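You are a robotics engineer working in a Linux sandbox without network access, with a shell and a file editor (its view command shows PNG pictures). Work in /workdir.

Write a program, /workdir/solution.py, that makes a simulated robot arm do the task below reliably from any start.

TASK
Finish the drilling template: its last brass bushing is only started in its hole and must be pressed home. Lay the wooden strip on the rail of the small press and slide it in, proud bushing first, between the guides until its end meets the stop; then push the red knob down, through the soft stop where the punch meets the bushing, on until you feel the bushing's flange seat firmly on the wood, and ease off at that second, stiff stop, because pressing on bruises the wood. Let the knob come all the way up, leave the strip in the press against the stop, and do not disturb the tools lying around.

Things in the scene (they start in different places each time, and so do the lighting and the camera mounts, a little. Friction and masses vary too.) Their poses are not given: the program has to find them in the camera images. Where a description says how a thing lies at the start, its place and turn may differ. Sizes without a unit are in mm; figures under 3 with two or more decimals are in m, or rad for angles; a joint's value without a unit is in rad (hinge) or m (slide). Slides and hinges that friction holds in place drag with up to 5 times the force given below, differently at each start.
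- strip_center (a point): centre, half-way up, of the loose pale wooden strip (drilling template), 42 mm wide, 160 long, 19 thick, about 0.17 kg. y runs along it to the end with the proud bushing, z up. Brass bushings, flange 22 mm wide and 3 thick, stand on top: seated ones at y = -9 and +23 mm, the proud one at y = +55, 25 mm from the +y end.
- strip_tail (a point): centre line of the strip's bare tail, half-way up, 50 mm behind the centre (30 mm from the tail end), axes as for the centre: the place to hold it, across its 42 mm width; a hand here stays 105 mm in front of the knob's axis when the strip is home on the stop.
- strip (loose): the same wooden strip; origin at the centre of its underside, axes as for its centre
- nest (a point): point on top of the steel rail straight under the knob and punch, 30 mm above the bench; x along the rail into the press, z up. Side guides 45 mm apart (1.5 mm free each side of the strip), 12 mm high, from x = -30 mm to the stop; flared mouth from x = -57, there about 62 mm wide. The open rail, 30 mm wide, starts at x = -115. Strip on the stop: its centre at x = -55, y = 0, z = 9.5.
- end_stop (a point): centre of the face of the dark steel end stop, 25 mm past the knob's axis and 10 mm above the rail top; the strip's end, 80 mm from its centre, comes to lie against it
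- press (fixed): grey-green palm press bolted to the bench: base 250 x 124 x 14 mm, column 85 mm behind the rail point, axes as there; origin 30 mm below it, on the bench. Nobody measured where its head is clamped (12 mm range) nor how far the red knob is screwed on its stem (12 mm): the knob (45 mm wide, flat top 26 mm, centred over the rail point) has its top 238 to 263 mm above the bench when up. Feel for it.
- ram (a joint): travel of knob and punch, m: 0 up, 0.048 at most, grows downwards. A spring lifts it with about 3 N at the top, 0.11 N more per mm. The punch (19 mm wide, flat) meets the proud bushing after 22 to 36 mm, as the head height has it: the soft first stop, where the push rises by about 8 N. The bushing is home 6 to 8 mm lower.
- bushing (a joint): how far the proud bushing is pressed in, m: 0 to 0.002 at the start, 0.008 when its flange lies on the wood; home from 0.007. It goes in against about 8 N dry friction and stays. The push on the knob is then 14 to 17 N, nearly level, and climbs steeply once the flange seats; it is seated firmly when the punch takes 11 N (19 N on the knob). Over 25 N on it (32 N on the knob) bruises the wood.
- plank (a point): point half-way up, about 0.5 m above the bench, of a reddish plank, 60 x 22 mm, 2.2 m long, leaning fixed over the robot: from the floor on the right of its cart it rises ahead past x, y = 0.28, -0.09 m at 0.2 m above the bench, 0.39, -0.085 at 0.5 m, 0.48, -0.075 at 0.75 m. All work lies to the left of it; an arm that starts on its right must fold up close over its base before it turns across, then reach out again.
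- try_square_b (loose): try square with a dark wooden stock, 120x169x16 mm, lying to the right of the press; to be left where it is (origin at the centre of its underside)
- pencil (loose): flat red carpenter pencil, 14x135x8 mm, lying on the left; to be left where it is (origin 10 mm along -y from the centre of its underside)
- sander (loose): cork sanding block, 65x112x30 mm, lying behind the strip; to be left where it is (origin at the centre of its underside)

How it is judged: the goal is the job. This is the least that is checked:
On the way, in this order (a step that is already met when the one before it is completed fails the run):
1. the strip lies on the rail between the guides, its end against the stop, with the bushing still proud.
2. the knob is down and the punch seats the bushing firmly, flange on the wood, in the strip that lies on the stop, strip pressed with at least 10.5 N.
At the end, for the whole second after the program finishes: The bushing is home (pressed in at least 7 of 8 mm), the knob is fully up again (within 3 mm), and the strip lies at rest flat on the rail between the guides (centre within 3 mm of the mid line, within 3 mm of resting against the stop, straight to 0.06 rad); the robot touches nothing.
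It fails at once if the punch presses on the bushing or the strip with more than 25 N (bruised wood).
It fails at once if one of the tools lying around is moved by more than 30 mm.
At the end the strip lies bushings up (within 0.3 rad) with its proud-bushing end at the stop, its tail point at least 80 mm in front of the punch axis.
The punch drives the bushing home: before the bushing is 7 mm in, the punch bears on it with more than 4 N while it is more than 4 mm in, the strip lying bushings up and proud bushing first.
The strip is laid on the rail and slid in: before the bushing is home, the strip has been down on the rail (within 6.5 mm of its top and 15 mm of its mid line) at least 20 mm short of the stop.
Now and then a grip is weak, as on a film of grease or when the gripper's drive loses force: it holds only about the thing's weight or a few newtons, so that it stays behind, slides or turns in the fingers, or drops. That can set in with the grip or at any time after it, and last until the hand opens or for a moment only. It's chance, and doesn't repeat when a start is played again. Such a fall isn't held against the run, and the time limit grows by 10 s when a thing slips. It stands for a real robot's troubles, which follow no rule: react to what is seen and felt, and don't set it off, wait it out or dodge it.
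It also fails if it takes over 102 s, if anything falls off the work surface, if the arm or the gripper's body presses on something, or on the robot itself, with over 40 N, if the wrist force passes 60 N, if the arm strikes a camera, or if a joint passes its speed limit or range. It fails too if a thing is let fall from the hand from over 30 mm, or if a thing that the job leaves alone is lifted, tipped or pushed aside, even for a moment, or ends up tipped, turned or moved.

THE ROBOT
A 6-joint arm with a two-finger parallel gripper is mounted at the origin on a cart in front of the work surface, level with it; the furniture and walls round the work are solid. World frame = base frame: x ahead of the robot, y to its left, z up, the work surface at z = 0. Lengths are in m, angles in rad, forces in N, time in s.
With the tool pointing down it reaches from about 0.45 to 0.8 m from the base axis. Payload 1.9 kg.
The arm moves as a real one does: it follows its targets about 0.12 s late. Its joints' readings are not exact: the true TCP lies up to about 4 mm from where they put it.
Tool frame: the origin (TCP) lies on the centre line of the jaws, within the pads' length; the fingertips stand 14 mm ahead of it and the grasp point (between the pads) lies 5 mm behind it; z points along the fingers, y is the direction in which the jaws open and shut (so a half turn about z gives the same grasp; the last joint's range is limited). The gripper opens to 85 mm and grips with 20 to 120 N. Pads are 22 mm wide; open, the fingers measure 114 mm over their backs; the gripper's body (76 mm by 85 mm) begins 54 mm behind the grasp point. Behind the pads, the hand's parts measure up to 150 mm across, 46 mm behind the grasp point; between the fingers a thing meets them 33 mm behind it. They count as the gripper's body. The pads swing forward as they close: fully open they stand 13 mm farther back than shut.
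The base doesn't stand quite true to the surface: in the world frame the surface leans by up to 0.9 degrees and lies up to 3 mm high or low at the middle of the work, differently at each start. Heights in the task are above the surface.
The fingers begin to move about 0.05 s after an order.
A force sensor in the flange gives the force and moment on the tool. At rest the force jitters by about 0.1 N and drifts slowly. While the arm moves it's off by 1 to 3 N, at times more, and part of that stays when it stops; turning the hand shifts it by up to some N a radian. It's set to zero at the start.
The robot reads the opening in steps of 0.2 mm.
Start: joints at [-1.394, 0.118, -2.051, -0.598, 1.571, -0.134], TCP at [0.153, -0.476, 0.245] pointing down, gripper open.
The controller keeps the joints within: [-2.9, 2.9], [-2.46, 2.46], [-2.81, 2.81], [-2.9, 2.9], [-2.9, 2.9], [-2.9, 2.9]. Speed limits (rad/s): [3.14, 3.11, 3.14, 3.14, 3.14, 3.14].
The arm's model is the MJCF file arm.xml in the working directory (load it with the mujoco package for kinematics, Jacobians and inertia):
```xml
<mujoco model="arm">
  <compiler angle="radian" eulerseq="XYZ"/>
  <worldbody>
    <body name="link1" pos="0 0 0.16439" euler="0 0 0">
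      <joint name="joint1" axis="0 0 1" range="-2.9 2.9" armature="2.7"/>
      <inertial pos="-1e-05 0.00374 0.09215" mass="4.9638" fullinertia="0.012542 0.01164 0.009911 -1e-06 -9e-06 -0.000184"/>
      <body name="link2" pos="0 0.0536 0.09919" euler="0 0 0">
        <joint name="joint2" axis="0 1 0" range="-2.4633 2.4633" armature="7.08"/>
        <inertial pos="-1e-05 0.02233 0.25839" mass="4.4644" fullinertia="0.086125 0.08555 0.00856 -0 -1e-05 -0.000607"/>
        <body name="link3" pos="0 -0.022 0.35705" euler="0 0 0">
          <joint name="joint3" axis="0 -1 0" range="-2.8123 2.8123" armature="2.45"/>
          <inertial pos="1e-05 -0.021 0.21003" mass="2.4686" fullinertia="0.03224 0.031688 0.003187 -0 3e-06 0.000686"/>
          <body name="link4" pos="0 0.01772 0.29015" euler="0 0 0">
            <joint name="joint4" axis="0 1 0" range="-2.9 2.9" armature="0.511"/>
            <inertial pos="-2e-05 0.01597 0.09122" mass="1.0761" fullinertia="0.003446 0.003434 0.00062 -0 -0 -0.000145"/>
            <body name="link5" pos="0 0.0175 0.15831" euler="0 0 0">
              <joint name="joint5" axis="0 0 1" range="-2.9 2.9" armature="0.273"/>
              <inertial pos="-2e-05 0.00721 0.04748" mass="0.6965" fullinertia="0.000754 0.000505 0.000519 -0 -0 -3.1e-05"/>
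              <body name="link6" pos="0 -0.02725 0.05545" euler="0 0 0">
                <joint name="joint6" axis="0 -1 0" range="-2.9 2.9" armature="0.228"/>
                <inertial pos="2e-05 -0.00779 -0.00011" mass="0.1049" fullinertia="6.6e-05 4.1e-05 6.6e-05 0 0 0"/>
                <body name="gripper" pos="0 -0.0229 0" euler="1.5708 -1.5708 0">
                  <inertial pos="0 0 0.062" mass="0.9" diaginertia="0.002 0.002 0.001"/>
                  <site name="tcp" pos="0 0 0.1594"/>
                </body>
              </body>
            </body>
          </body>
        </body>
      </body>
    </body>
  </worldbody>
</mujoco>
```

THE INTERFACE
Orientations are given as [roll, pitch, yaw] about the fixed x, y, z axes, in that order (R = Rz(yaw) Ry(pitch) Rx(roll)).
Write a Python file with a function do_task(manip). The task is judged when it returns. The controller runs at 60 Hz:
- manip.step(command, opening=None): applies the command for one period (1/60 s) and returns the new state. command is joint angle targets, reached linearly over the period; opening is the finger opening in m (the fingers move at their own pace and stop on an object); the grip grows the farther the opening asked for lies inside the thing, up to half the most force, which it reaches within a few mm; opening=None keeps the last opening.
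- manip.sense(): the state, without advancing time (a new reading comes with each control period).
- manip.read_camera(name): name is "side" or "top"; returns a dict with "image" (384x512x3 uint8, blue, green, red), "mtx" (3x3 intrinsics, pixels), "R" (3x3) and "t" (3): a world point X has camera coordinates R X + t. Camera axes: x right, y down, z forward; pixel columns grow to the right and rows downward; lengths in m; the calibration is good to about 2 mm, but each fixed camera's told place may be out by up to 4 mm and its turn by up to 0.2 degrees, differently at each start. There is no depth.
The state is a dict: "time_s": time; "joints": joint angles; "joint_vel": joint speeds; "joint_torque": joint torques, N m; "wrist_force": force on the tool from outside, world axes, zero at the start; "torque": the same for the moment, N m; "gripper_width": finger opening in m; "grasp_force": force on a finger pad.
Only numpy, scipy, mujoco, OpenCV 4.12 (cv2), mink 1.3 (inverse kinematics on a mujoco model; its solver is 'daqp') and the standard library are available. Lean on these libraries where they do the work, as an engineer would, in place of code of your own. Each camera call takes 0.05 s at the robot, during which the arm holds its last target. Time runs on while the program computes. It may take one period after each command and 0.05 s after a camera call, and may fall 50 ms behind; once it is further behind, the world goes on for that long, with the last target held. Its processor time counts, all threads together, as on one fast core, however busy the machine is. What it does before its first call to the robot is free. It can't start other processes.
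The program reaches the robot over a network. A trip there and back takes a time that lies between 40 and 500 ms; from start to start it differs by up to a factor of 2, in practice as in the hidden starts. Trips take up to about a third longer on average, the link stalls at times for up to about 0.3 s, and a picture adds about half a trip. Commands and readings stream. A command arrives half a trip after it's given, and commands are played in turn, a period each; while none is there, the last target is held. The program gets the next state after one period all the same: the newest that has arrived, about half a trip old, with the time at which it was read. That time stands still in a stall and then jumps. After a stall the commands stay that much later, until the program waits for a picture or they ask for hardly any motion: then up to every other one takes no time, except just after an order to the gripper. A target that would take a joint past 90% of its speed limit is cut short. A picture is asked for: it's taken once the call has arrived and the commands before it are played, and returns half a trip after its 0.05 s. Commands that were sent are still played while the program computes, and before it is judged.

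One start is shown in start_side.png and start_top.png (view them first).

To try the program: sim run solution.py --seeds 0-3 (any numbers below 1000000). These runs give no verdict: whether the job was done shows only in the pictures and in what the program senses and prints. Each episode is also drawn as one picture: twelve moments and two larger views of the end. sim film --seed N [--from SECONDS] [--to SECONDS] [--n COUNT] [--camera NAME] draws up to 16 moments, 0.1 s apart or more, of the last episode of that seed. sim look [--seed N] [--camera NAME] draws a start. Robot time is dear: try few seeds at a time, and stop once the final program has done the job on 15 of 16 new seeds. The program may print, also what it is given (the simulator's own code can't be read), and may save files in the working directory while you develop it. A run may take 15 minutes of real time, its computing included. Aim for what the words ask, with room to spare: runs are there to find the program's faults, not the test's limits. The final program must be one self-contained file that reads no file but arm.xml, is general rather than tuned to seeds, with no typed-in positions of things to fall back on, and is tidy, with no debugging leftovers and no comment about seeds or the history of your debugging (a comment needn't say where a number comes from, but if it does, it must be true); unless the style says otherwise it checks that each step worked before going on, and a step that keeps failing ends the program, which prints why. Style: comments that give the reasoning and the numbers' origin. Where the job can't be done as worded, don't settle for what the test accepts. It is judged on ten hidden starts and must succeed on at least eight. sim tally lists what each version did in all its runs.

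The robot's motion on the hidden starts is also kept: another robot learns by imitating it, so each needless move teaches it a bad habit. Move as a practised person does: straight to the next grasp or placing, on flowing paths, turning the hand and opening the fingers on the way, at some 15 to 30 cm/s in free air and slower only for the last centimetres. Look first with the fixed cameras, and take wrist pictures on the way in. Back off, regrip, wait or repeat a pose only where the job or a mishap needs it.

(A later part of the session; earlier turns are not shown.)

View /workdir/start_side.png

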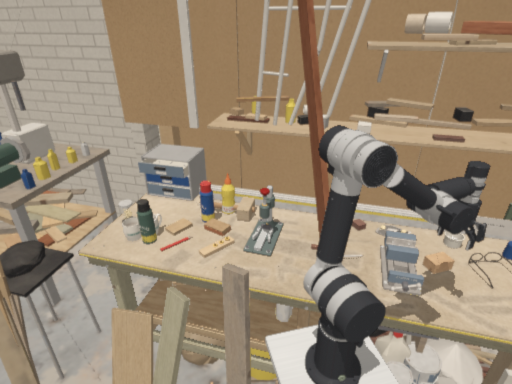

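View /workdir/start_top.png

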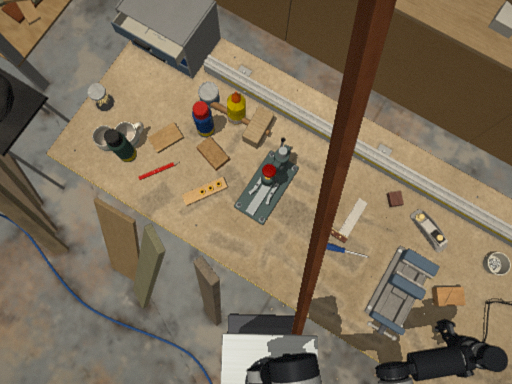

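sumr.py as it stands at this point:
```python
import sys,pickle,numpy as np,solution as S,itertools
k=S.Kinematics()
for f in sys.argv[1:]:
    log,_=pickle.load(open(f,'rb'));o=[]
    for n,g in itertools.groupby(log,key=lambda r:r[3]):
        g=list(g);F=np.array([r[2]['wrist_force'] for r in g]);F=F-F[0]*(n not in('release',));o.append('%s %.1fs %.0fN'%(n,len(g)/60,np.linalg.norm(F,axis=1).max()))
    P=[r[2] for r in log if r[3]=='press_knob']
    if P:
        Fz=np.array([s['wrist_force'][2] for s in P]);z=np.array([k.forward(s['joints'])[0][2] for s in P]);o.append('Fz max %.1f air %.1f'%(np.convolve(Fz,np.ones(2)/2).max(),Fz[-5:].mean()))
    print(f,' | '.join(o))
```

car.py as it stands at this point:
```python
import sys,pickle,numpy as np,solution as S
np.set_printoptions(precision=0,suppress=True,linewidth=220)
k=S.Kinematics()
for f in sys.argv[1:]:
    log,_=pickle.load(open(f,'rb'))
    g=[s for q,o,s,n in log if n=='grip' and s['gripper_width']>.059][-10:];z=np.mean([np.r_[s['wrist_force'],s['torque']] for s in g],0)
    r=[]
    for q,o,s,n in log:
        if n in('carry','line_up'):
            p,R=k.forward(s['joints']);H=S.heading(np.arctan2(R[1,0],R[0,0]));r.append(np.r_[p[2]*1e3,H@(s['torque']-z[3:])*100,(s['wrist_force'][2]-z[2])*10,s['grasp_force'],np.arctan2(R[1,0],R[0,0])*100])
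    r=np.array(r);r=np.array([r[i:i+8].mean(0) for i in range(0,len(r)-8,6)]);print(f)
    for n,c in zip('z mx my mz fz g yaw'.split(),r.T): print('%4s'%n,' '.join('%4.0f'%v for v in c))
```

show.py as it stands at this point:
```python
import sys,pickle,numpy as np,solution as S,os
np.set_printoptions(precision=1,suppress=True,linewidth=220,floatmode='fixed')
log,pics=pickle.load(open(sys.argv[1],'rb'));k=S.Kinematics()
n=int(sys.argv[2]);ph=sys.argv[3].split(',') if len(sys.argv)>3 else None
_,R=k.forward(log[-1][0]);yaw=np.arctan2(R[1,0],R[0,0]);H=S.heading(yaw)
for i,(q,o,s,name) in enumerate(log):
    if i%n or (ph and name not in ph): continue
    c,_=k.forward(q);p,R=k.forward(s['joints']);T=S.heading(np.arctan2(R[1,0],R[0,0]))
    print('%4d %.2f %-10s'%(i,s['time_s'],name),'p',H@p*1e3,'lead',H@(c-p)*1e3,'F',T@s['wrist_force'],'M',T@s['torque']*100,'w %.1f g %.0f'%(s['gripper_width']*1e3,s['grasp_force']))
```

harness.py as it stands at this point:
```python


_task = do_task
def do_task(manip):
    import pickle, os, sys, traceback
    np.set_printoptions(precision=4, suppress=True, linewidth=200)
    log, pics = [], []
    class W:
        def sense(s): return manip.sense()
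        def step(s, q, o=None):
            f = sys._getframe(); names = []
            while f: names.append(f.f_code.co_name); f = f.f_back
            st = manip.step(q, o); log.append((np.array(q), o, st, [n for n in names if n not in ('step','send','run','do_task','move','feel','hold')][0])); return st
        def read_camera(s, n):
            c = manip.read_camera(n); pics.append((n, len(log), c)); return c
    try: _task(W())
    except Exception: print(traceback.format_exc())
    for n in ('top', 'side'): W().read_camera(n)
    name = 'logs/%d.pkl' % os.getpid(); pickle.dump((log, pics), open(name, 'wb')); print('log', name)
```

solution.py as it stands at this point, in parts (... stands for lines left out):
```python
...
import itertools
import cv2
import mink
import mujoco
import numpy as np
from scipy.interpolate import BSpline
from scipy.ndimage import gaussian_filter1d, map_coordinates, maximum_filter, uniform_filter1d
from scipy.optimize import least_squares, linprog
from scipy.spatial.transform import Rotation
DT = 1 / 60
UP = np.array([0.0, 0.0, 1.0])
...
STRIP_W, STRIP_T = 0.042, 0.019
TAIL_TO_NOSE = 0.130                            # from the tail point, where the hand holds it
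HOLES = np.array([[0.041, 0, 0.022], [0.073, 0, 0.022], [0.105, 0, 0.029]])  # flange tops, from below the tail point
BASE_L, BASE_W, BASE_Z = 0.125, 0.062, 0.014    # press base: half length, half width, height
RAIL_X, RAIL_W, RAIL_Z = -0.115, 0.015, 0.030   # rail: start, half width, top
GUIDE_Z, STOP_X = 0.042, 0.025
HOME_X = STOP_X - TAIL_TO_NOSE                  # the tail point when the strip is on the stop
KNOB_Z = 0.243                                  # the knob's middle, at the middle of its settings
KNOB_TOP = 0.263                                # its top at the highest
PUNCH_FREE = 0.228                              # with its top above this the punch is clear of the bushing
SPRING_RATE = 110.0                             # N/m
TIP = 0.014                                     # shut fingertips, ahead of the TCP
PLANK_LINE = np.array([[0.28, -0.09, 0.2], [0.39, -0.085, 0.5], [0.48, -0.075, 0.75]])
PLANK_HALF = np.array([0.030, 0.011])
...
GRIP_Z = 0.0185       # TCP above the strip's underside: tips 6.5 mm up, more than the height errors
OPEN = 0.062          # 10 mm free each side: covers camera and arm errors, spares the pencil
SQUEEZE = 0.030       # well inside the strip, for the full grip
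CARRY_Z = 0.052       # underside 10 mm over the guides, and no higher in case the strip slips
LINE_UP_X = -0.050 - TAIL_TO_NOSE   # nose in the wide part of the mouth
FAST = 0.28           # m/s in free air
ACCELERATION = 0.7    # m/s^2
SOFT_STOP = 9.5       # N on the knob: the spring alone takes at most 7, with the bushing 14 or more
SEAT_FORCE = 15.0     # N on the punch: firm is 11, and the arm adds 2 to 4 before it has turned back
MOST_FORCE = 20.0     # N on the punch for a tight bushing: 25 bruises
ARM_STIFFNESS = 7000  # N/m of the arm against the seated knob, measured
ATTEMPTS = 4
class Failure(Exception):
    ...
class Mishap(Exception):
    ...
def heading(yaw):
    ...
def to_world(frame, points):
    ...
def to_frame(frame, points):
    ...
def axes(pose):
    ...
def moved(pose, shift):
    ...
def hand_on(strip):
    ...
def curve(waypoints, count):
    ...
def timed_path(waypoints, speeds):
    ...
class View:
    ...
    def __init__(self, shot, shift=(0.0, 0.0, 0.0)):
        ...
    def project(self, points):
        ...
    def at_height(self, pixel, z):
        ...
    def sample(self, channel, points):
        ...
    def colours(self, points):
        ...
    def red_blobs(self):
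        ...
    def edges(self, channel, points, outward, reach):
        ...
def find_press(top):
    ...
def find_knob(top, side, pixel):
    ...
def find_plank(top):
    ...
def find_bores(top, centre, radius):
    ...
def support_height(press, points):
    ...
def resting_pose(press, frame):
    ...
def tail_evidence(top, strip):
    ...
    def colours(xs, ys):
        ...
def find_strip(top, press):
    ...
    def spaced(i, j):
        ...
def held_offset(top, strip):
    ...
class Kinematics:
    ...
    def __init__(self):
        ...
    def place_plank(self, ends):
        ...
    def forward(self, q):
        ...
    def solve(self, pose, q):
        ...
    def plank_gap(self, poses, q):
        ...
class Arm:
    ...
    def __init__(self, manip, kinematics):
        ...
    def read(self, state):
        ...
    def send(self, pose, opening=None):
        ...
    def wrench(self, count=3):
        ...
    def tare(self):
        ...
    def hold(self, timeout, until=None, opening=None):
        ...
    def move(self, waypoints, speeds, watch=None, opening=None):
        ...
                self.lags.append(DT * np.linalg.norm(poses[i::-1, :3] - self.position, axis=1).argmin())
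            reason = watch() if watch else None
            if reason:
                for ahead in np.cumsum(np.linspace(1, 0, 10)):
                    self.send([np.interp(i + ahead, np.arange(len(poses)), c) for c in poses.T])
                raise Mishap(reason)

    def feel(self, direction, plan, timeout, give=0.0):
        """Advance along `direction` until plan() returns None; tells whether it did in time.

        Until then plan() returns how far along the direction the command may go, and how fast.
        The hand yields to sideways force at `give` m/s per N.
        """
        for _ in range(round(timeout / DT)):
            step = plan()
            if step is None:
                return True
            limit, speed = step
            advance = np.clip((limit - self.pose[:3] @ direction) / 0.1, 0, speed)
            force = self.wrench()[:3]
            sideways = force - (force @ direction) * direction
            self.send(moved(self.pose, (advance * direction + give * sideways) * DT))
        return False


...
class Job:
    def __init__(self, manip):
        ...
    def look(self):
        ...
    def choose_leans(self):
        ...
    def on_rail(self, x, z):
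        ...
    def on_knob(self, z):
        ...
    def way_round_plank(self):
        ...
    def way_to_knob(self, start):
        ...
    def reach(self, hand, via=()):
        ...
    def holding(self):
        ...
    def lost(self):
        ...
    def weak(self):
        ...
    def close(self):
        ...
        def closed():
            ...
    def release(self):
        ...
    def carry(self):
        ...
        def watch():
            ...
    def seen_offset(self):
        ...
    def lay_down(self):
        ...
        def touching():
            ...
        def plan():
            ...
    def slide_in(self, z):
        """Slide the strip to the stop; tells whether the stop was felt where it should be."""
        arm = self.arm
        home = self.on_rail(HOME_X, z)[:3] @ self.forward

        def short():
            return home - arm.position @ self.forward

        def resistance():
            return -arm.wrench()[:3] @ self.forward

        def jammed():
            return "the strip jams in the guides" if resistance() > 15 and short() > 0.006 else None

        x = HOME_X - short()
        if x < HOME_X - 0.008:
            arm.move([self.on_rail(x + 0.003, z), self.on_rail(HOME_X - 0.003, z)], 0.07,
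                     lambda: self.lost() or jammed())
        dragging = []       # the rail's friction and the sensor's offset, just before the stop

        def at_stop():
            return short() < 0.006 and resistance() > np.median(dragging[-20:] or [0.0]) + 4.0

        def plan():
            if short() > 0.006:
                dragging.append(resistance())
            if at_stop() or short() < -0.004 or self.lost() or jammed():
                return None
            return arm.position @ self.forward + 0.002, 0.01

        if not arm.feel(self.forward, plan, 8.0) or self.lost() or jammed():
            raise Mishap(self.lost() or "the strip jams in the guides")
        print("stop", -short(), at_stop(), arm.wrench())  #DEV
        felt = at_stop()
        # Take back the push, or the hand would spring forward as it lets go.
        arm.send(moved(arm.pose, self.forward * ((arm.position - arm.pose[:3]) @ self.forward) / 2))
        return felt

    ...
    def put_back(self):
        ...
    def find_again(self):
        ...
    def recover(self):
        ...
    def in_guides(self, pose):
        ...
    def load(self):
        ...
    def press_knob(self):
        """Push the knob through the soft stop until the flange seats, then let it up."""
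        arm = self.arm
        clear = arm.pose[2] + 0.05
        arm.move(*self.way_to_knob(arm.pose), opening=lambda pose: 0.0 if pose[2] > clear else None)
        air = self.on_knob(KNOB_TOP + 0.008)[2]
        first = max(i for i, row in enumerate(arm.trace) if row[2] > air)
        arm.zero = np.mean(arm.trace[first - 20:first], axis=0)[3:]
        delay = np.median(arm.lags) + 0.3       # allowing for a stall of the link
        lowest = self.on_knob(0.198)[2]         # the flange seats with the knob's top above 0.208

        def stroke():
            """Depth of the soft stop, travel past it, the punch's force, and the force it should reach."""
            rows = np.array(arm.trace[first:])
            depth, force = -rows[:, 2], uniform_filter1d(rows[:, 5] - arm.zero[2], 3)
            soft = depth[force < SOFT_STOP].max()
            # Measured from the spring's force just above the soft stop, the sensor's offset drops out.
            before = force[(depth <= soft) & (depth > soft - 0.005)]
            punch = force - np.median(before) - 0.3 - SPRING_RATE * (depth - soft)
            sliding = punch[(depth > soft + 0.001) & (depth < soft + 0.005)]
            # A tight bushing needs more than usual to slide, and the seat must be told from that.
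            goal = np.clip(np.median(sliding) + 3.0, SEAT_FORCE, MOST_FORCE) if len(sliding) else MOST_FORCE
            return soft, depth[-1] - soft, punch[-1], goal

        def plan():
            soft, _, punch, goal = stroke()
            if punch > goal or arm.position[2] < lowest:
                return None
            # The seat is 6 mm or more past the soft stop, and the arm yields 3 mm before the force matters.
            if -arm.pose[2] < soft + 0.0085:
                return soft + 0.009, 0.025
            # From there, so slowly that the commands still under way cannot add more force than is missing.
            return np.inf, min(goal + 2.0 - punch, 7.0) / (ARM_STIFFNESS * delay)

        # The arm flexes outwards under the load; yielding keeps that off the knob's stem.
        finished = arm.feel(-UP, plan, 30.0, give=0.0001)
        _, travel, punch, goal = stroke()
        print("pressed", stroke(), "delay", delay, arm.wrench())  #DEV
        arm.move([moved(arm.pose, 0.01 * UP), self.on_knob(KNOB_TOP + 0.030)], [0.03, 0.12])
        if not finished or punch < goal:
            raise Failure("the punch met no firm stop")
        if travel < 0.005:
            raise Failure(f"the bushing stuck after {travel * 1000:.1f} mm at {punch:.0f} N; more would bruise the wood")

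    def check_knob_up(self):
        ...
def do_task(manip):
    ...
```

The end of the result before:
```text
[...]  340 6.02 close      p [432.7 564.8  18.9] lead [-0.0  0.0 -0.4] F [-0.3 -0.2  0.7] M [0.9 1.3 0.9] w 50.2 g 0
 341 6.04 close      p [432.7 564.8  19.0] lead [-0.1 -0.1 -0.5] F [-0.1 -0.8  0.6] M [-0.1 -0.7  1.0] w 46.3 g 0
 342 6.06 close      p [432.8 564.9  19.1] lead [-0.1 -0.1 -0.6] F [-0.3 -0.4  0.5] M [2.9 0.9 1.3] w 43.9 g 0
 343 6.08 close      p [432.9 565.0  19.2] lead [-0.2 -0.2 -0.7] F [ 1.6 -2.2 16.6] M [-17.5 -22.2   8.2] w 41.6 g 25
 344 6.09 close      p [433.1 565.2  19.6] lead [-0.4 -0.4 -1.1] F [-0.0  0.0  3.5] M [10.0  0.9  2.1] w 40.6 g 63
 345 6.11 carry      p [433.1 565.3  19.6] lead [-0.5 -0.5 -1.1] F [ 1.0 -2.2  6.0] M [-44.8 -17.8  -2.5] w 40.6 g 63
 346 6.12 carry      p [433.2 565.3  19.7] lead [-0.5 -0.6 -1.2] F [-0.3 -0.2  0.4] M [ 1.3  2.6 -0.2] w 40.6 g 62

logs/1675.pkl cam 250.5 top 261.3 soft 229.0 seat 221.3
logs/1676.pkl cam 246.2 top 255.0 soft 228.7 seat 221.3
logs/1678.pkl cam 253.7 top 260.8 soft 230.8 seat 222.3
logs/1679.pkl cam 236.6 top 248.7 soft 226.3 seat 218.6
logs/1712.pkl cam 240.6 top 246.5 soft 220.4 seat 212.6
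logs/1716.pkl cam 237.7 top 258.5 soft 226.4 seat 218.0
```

```bash
cd /workdir; python3 - <<'E'
s=open('solution.py').read()
s=s.replace("plan, timeout, give=0.0):","plan, timeout):").replace("        The hand yields to sideways force at `give` m/s per N.\n","")
s=s.replace('''            force = self.wrench()[:3]
            sideways = force - (force @ direction) * direction
            self.send(moved(self.pose, (advance * direction + give * sideways) * DT))''','''            self.send(moved(self.pose, advance * direction * DT))''')
s=s.replace('''        # The arm flexes outwards under the load; yielding keeps that off the knob's stem.
''','').replace("plan, 30.0, give=0.0001)","plan, 30.0)")
s=s.replace("self.on_rail(HOME_X - 0.003, z)","self.on_rail(HOME_X - 0.004, z)").replace("return arm.position @ self.forward + 0.002, 0.01","return arm.position @ self.forward + 0.0018, 0.01")
open('solution.py','w').write(s)
h=open('harness.py').read()
h=h.replace("    class W:","    FAULT = None\n    inj = dict(n=0, on=False, done=False, last=None)\n    class W:")
h=h.replace("            st = manip.step(q, o); log","""            real = o
            if o is not None: inj['last'] = o
            if FAULT and not inj['done']:
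                if FAULT[0] in names: inj['n'] += 1
                if inj['n'] >= FAULT[1] and not inj['on']: inj['on'] = True; inj['t'] = len(log); print('FAULT', FAULT, manip.sense()['time_s'])
                if inj['on']:
                    real = FAULT[2]
                    if len(log) - inj['t'] > FAULT[3] or (inj['last'] > .05): inj['done'] = True; inj['on'] = False; real = inj['last']
            st = manip.step(q, real)
            if FAULT and FAULT[4] and inj.get('t') and (inj['on'] or len(log) - inj['t'] < FAULT[3] + 25) and inj['last'] < .05 and st['gripper_width'] > .039 and st['gripper_width'] < .0435: st = dict(st, grasp_force=61.0)
            log""")
open('harness.py','w').write(h)
E
cat > inj.sh <<'E'
# seed, fault
cat solution.py harness.py | sed "s/FAULT = None/FAULT = $2/" > dev$1.py; sim run dev$1.py --seeds $1 | grep -v "slide gap" > out$1.txt; rm dev$1.py
E
rm logs/*; bash inj.sh 10 "('carry',70,0.055,20,0)"; bash inj.sh 11 "('carry',1,0.0421,9999,1)"; bash inj.sh 12 "('seen_offset',1,0.055,20,0)"; cat out1[012].txt; python3 sumr.py logs/*
```

```text
seed 10: ran (29.79 s, 0.06 s of it while the program computed)
  peaks (forces smoothed over 0.04 s; joint_speed as a share of its limit): {'wrist_N': 31.97, 'joint_speed': 0.42}
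  printed:
    press [ 0.6133  0.0147 -0.5908] knob [0.6154 0.0132 0.2473] shift [0.0003 0.0008 0.    ] strip [ 0.5894  0.3522 -0.     -1.225   0.      0.    ] roll 0.0 lean 0.35
    grip 0.040768 61.847766637802124
    FAULT ('carry', 70, 0.055, 20, 0) 7.25
    Mishap: the grip has no force.
    now [ 0.5343  0.2469 -0.     -1.0603  0.      0.    ] [-0.195   0.1488  0.    ] 10.3667
    grip 0.040768 61.27292990684509
    held [[2.4, 1.0, -0.0], [2.7, 1.7, 0.0]]
    laid 0.00018047171103455217 [ 0.1022 -0.2109  2.7948 -0.0088 -0.0711  0.0129]
    stop -0.0008655011035321736 True [-3.6882  1.9019  1.0925  0.3692  0.5544  0.0264]
    pressed (np.float64(-0.24386951730492526), np.float64(0.007673205520257104), np.float64(15.858353699977506), np.float64(15.848843570055912)) delay 0.6833333333333333 [-18.3799   5.8776  24.0464  -0.2654   3.5105  -1.0953]
    The bushing is seated and the strip lies on the stop.
    log logs/1883.pkl
seed 10 drawn, picture: /workdir/pics/film_28_10.png
1 run
seed 11: ran (23.33 s)
  peaks (forces smoothed over 0.04 s; joint_speed as a share of its limit): {'wrist_N': 28.22, 'joint_speed': 0.42}
  printed:
    press [ 0.5883  0.0432 -0.6416] knob [0.586  0.0462 0.2395] shift [ 0.0007  0.0024 -0.    ] strip [ 0.5309  0.2923 -0.     -0.8826  0.      0.    ] roll 0.0 lean 0.19999999999999998
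    grip 0.040375999999999995 61.316174268722534
    FAULT ('carry', 1, 0.0421, 9999, 1) 5.5917
    Mishap: the strip's nose has sunk.
    held [[-4.3, -2.6, -0.0], [-4.2, -1.6, 0.0], [-3.9, -1.8, -0.0]]
    now None False 8.3417
    grip 0.042532 61.0
    held [[-2.9, -0.3, -0.0], [-2.4, -0.5, 0.0]]
    laid 3.778773083951137e-05 [-0.5525 -0.1716  2.8017 -0.0732 -0.0505 -0.015 ]
    stop -0.0013236756239868308 True [-4.7031  2.6841  5.616   0.3867  0.7139 -0.0457]
    pressed (np.float64(-0.23345591985650493), np.float64(0.007155919308318437), np.float64(15.20645439177914), np.float64(15.130167890047)) delay 0.5333333333333333 [-14.2955   2.1128  22.3581  -0.3003   2.7856  -0.4482]
    knob 0.06976744186044925 0.041528239202648365
    The bushing is seated and the strip lies on the stop.
    log logs/1908.pkl
seed 11 drawn, picture: /workdir/pics/film_29_11.png
1 run
seed 12: ran (36.13 s, 0.05 s of it while the program computed)
  peaks (forces smoothed over 0.04 s; joint_speed as a share of its limit): {'wrist_N': 32.06, 'joint_speed': 0.46}
  printed:
    press [ 0.6386  0.0908 -0.58  ] knob [0.6349 0.0929 0.2411] shift [ 0.0002  0.0007 -0.    ] strip [ 0.5969  0.3485 -0.     -0.9705  0.      0.    ] roll 0.0 lean 0.0
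    grip 0.040572 56.520631313323975
    FAULT ('seen_offset', 1, 0.055, 20, 0) 7.9083
    held [[-10.3, 5.7, 0.0]]
    Mishap: the strip is not square between the fingers.
    now [ 0.4498  0.2272  0.0057 -0.6582 -0.1223 -0.1582] [-0.2327  0.0106  0.0057] 11.2583
    grip 0.040572 55.55118978023529
    Mishap: the strip's nose has sunk.
    held [[0.3, -0.0, -0.0], [1.2, -0.1, -0.0], [-0.1, -1.0, 0.0]]
    now None False 19.3083
    grip 0.040572 56.59660756587982
    held [[2.1, 0.8, -0.0], [2.1, 1.5, 0.0]]
    laid 7.247427091711112e-05 [-0.257   0.1328  2.7848 -0.049  -0.0677 -0.0362]
    stop -0.002822843949131515 True [-5.5656  2.519   9.9988  0.1328  0.9759 -0.0403]
    pressed (np.float64(-0.2378731769141485), np.float64(0.0083345057243438), np.float64(15.685641292793388), np.float64(15.228474443707007)) delay 0.6 [-16.7117  -2.5923  23.1583  -0.5336   3.3156  -0.0388]
    knob -0.03921568627450256 0.2899159663865305
    The bushing is seated and the strip lies on the stop.
    log logs/1933.pkl
seed 12 drawn, picture: /workdir/pics/film_30_12.png
1 run
logs/1883.pkl reach 5.1s 2N | close 0.5s 5N | carry 1.6s 11N | release 0.0s 1N | find_again 2.4s 3N | reach 2.6s 3N | close 0.5s 8N | carry 1.6s 16N | seen_offset 0.2s 1N | lay_down 1.3s 4N | slide_in 2.4s 8N | release 0.3s 9N | press_knob 7.8s 31N | check_knob_up 0.2s 1N | Fz max 25.0 air -0.8
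logs/1908.pkl reach 4.8s 3N | close 0.4s 5N | carry 0.7s 5N | put_back 1.4s 12N | release 0.2s 1N | seen_offset 0.2s 0N | close 0.4s 1N | carry 1.7s 13N | seen_offset 0.2s 1N | lay_down 1.2s 4N | slide_in 2.2s 8N | release 0.2s 17N | press_knob 6.8s 30N | check_knob_up 0.2s 1N | Fz max 26.8 air 0.4
logs/1933.pkl reach 5.1s 3N | close 0.5s 7N | carry 1.8s 8N | seen_offset 0.2s 1N | lay_down 0.2s 0N | release 0.0s 0N | find_again 2.3s 2N | reach 2.3s 2N | close 0.4s 14N | carry 1.4s 10N | put_back 3.2s 2N | release 0.3s 11N | seen_offset 0.2s 1N | close 0.4s 9N | carry 1.8s 33N | seen_offset 0.2s 1N | lay_down 1.4s 4N | slide_in 1.9s 13N | release 0.3s 23N | press_knob 8.3s 32N | check_knob_up 0.2s 1N | Fz max 26.3 air -0.3
```

```bash
cd /workdir; python3 car.py logs/1933.pkl logs/1908.pkl;  python3 show.py logs/1933.pkl 10 put_back,release,close,carry | tail -n +18| cut -c1-130 | head -60; sim film --seed 12 --from 7.6 --to 20 --n 16 --camera side
```

```text
 790 14.28 carry      p [248.1 437.2  24.6] lead [-0.1 -0.4  5.9] F [-0.1 -0.9  1.9] M [-5.3 13.4 -3.0] w 40.4 g 60
 800 14.44 carry      p [248.2 437.1  24.7] lead [ 1.0 -0.5 28.1] F [ 0.1 -0.3 -1.0] M [ 7.8 23.6  1.6] w 40.4 g 60
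 810 14.60 carry      p [248.9 437.1  36.2] lead [ 4.4 -1.1 33.2] F [ 0.2 -0.2 -2.3] M [ 0.1 30.8 -0.6] w 40.4 g 60
 820 14.78 carry      p [251.9 437.6  61.3] lead [13.2 -3.3  9.2] F [-0.2 -0.6 -1.2] M [ 1.8 27.3 -0.5] w 40.4 g 60
 830 14.94 carry      p [256.9 435.0  69.5] lead [34.3 -4.5  1.0] F [-0.3 -0.6 -1.5] M [ 1.1 30.1 -0.5] w 40.4 g 60
 840 15.10 carry      p [272.9 431.9  68.1] lead [38.8 -4.4  2.4] F [-1.0 -0.2 -1.9] M [ 3.6 24.8  0.3] w 40.4 g 60
 850 15.27 carry      p [299.4 428.4  68.8] lead [16.7 -1.6  1.7] F [ 0.8 -0.6 -1.5] M [4.0 6.8 0.5] w 40.4 g 60
 860 15.44 put_back   p [314.9 426.2  69.5] lead [1.3 0.6 1.0] F [ 0.5  0.3 -1.7] M [-0.3  2.4  0.5] w 40.4 g 60
 870 15.61 put_back   p [315.7 426.1  69.5] lead [-4.7  0.7  1.0] F [-0.3 -0.0 -1.3] M [1.2 7.2 1.5] w 40.4 g 60
 880 15.78 put_back   p [315.8 426.4  70.2] lead [-21.1   0.4   0.3] F [-0.5 -0.1 -1.9] M [1.9 7.6 1.5] w 40.4 g 60
 890 15.93 put_back   p [307.0 426.2  70.8] lead [-15.6   3.0  -0.3] F [ 1.0 -0.6 -1.2] M [ 3.4  7.9 -1.8] w 40.4 g 60
 900 16.11 put_back   p [292.7 426.6  70.3] lead [ 0.2 20.0  0.2] F [ 0.2 -0.6 -1.1] M [ 2.4 16.7 -2.6] w 40.4 g 60
 910 16.27 put_back   p [291.8 435.1  72.5] lead [ 3.2 35.2 -2.0] F [ 0.3 -1.7 -0.7] M [-1.7 12.1 -3.1] w 40.4 g 60
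 920 16.44 put_back   p [294.3 456.9  73.0] lead [ 2.8 37.3 -2.5] F [ 0.3 -0.7 -1.8] M [ 4.1  9.8 -1.1] w 40.4 g 60
 930 16.61 put_back   p [296.3 480.6  72.9] lead [ 3.0 37.4 -2.4] F [-0.4 -0.3 -1.1] M [ 4.9  8.7 -0.8] w 40.4 g 60
 940 16.77 put_back   p [298.4 504.5  72.9] lead [ 3.0 37.3 -2.9] F [ 0.3 -1.2 -1.3] M [ 4.3 10.2 -2.3] w 40.4 g 60
 950 16.94 put_back   p [300.5 528.3  72.9] lead [ 3.0 36.7 -5.0] F [-0.1 -0.6 -1.6] M [ 5.8 10.4 -2.4] w 40.4 g 60
 960 17.11 put_back   p [302.7 552.0  71.9] lead [ 2.8 34.7 -8.7] F [ 0.1 -0.8 -1.5] M [ 4.4 10.0 -2.6] w 40.4 g 60
 970 17.27 put_back   p [304.7 574.7  69.0] lead [  2.4  30.0 -14.0] F [ 0.5 -0.7 -1.5] M [ 5.4 10.7 -2.1] w 40.4 g 60
 980 17.44 put_back   p [306.6 595.3  63.0] lead [  1.5  20.5 -20.2] F [-0.1 -0.9 -0.8] M [ 6.4  9.7 -0.5] w 40.4 g 60
 990 17.61 put_back   p [307.9 610.8  53.1] lead [  0.4   7.7 -21.1] F [-0.1 -0.2 -1.4] M [ 6.7  9.8 -0.9] w 40.4 g 60
1000 17.77 put_back   p [307.7 616.8  38.1] lead [ 0.6  1.8 -7.6] F [-0.2 -1.0 -1.6] M [ 5.1  9.1 -0.8] w 40.4 g 60
1010 17.94 put_back   p [307.7 617.5  30.0] lead [ 0.6  1.1 -3.0] F [-0.2 -0.4 -1.1] M [ 5.3  7.6 -0.7] w 40.4 g 60
1020 18.11 put_back   p [308.5 618.7  30.2] lead [-0.1 -0.1 -5.4] F [ 0.1 -0.9 -0.9] M [ 6.4  6.9 -0.2] w 40.4 g 60
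1030 18.27 put_back   p [308.3 618.4  25.4] lead [ 0.1  0.2 -3.5] F [-0.1 -0.0 -1.4] M [3.4 7.7 0.8] w 40.4 g 60
1040 18.44 put_back   p [308.4 618.6  23.9] lead [-0.1  0.0 -4.7] F [-0.0 -0.2 -0.6] M [ 5.3  8.3 -0.7] w 40.4 g 60
1050 18.60 release    p [308.5 618.8  21.1] lead [-0.2 -0.2 -2.5] F [ 0.2 -1.4  6.2] M [-1.2  8.5 -0.7] w 40.4 g 61
1060 18.77 release    p [309.2 619.9  21.0] lead [-0.9 -1.3 -2.4] F [0.3 0.7 1.2] M [16.3  7.1  2.8] w 41.0 g 41
1080 19.38 close      p [308.5 619.6  19.4] lead [-0.2 -1.0 -0.8] F [ 0.1 -0.1  0.6] M [ 3.1 -0.7  0.1] w 61.9 g 0
1090 19.54 close      p [308.4 619.5  19.3] lead [-0.1 -0.9 -0.7] F [-0.1 -0.2  0.8] M [ 3.5 -0.6 -0.5] w 61.9 g 0
1100 19.71 close      p [308.2 619.1  18.9] lead [ 0.1 -0.5 -0.3] F [ 0.0 -0.2  0.6] M [ 2.5 -0.4 -0.2] w 45.1 g 0
1110 19.87 carry      p [308.3 619.3  19.3] lead [-0.0 -0.7  0.7] F [-0.0 -0.7 19.0] M [-22.3   0.1   3.8] w 40.6 g 65
1120 20.04 carry      p [308.3 619.3  19.3] lead [ 0.0 -1.4 16.0] F [ 0.1 -0.9 19.0] M [-22.0   0.6   4.2] w 40.6 g 65
1130 20.21 carry      p [307.1 617.4  20.9] lead [ 1.4 -4.7 38.5] F [ 0.4  0.2 -2.6] M [-1.2 10.4 -0.5] w 40.6 g 63
1140 20.37 carry      p [306.5 616.4  41.9] lead [  2.6 -16.6  28.3] F [-0.3  0.2 -2.0] M [3.3 8.6 0.5] w 40.6 g 63
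1150 20.54 carry      p [305.1 610.3  65.9] lead [  5.0 -35.1   4.6] F [-0.5  0.7 -0.5] M [ 5.9 10.6  2.1] w 40.6 g 63
1160 20.71 carry      p [305.4 591.5  69.0] lead [  5.9 -46.7   1.5] F [-0.4  0.6 -1.7] M [3.2 9.0 2.2] w 40.6 g 63
1170 20.88 carry      p [306.6 563.1  68.4] lead [  6.0 -49.5   2.1] F [-0.5  0.2 -0.9] M [2.1 8.6 0.2] w 40.6 g 63
1180 21.04 carry      p [308.1 532.4  68.6] lead [  5.8 -50.4   1.9] F [-0.6  0.5 -0.8] M [ 2.3  9.2 -0.6] w 40.6 g 63
1190 21.21 carry      p [309.5 501.0  68.7] lead [  5.7 -50.4   1.8] F [-0.2 -0.1 -1.0] M [ 1.5  9.2 -0.7] w 40.6 g 63
1200 21.38 carry      p [310.9 469.5  68.7] lead [  5.1 -38.7   1.8] F [-0.6 -0.1 -1.2] M [0.1 7.9 0.6] w 40.6 g 63
1210 21.54 carry      p [312.0 441.4  68.7] lead [  4.2 -14.6   1.8] F [ 0.2 -0.6 -1.7] M [-6.2  8.2 -0.2] w 40.6 g 63
1420 25.29 release    p [375.4 424.0  49.8] lead [ 0.6 -0.2 -0.2] F [-10.6  -4.8  14.4] M [-102.8  185.7  -13.8] w 40.6 g 65
1430 25.46 release    p [375.5 423.8  49.4] lead [ 0.6 -0.0  0.2] F [ 0.4 -0.5  1.0] M [ 5.2 -3.9 -0.3] w 45.3 g 0
picture: /workdir/pics/part_0_12.png
numpy/_core/fromnumeric.py:3860: RuntimeWarning: Mean of empty slice.
  return _methods._mean(a, axis=axis, dtype=dtype,
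numpy/_core/_methods.py:144: RuntimeWarning: invalid value encountered in scalar divide
  ret = ret.dtype.type(ret / rcount)
Traceback (most recent call last):
  File "/workdir/car.py", line 10, in <module>
    p,R=k.forward(s['joints']);H=S.heading(np.arctan2(R[1,0],R[0,0]));r.append(np.r_[p[2]*1e3,H@(s['torque']-z[3:])*100,(s['wrist_force'][2]-z[2])*10,s['grasp_force'],np.arctan2(R[1,0],R[0,0])*100])
                                                                                                             ~^^^^
IndexError: invalid index to scalar variable.
```

View /workdir/pics/part_0_12.png

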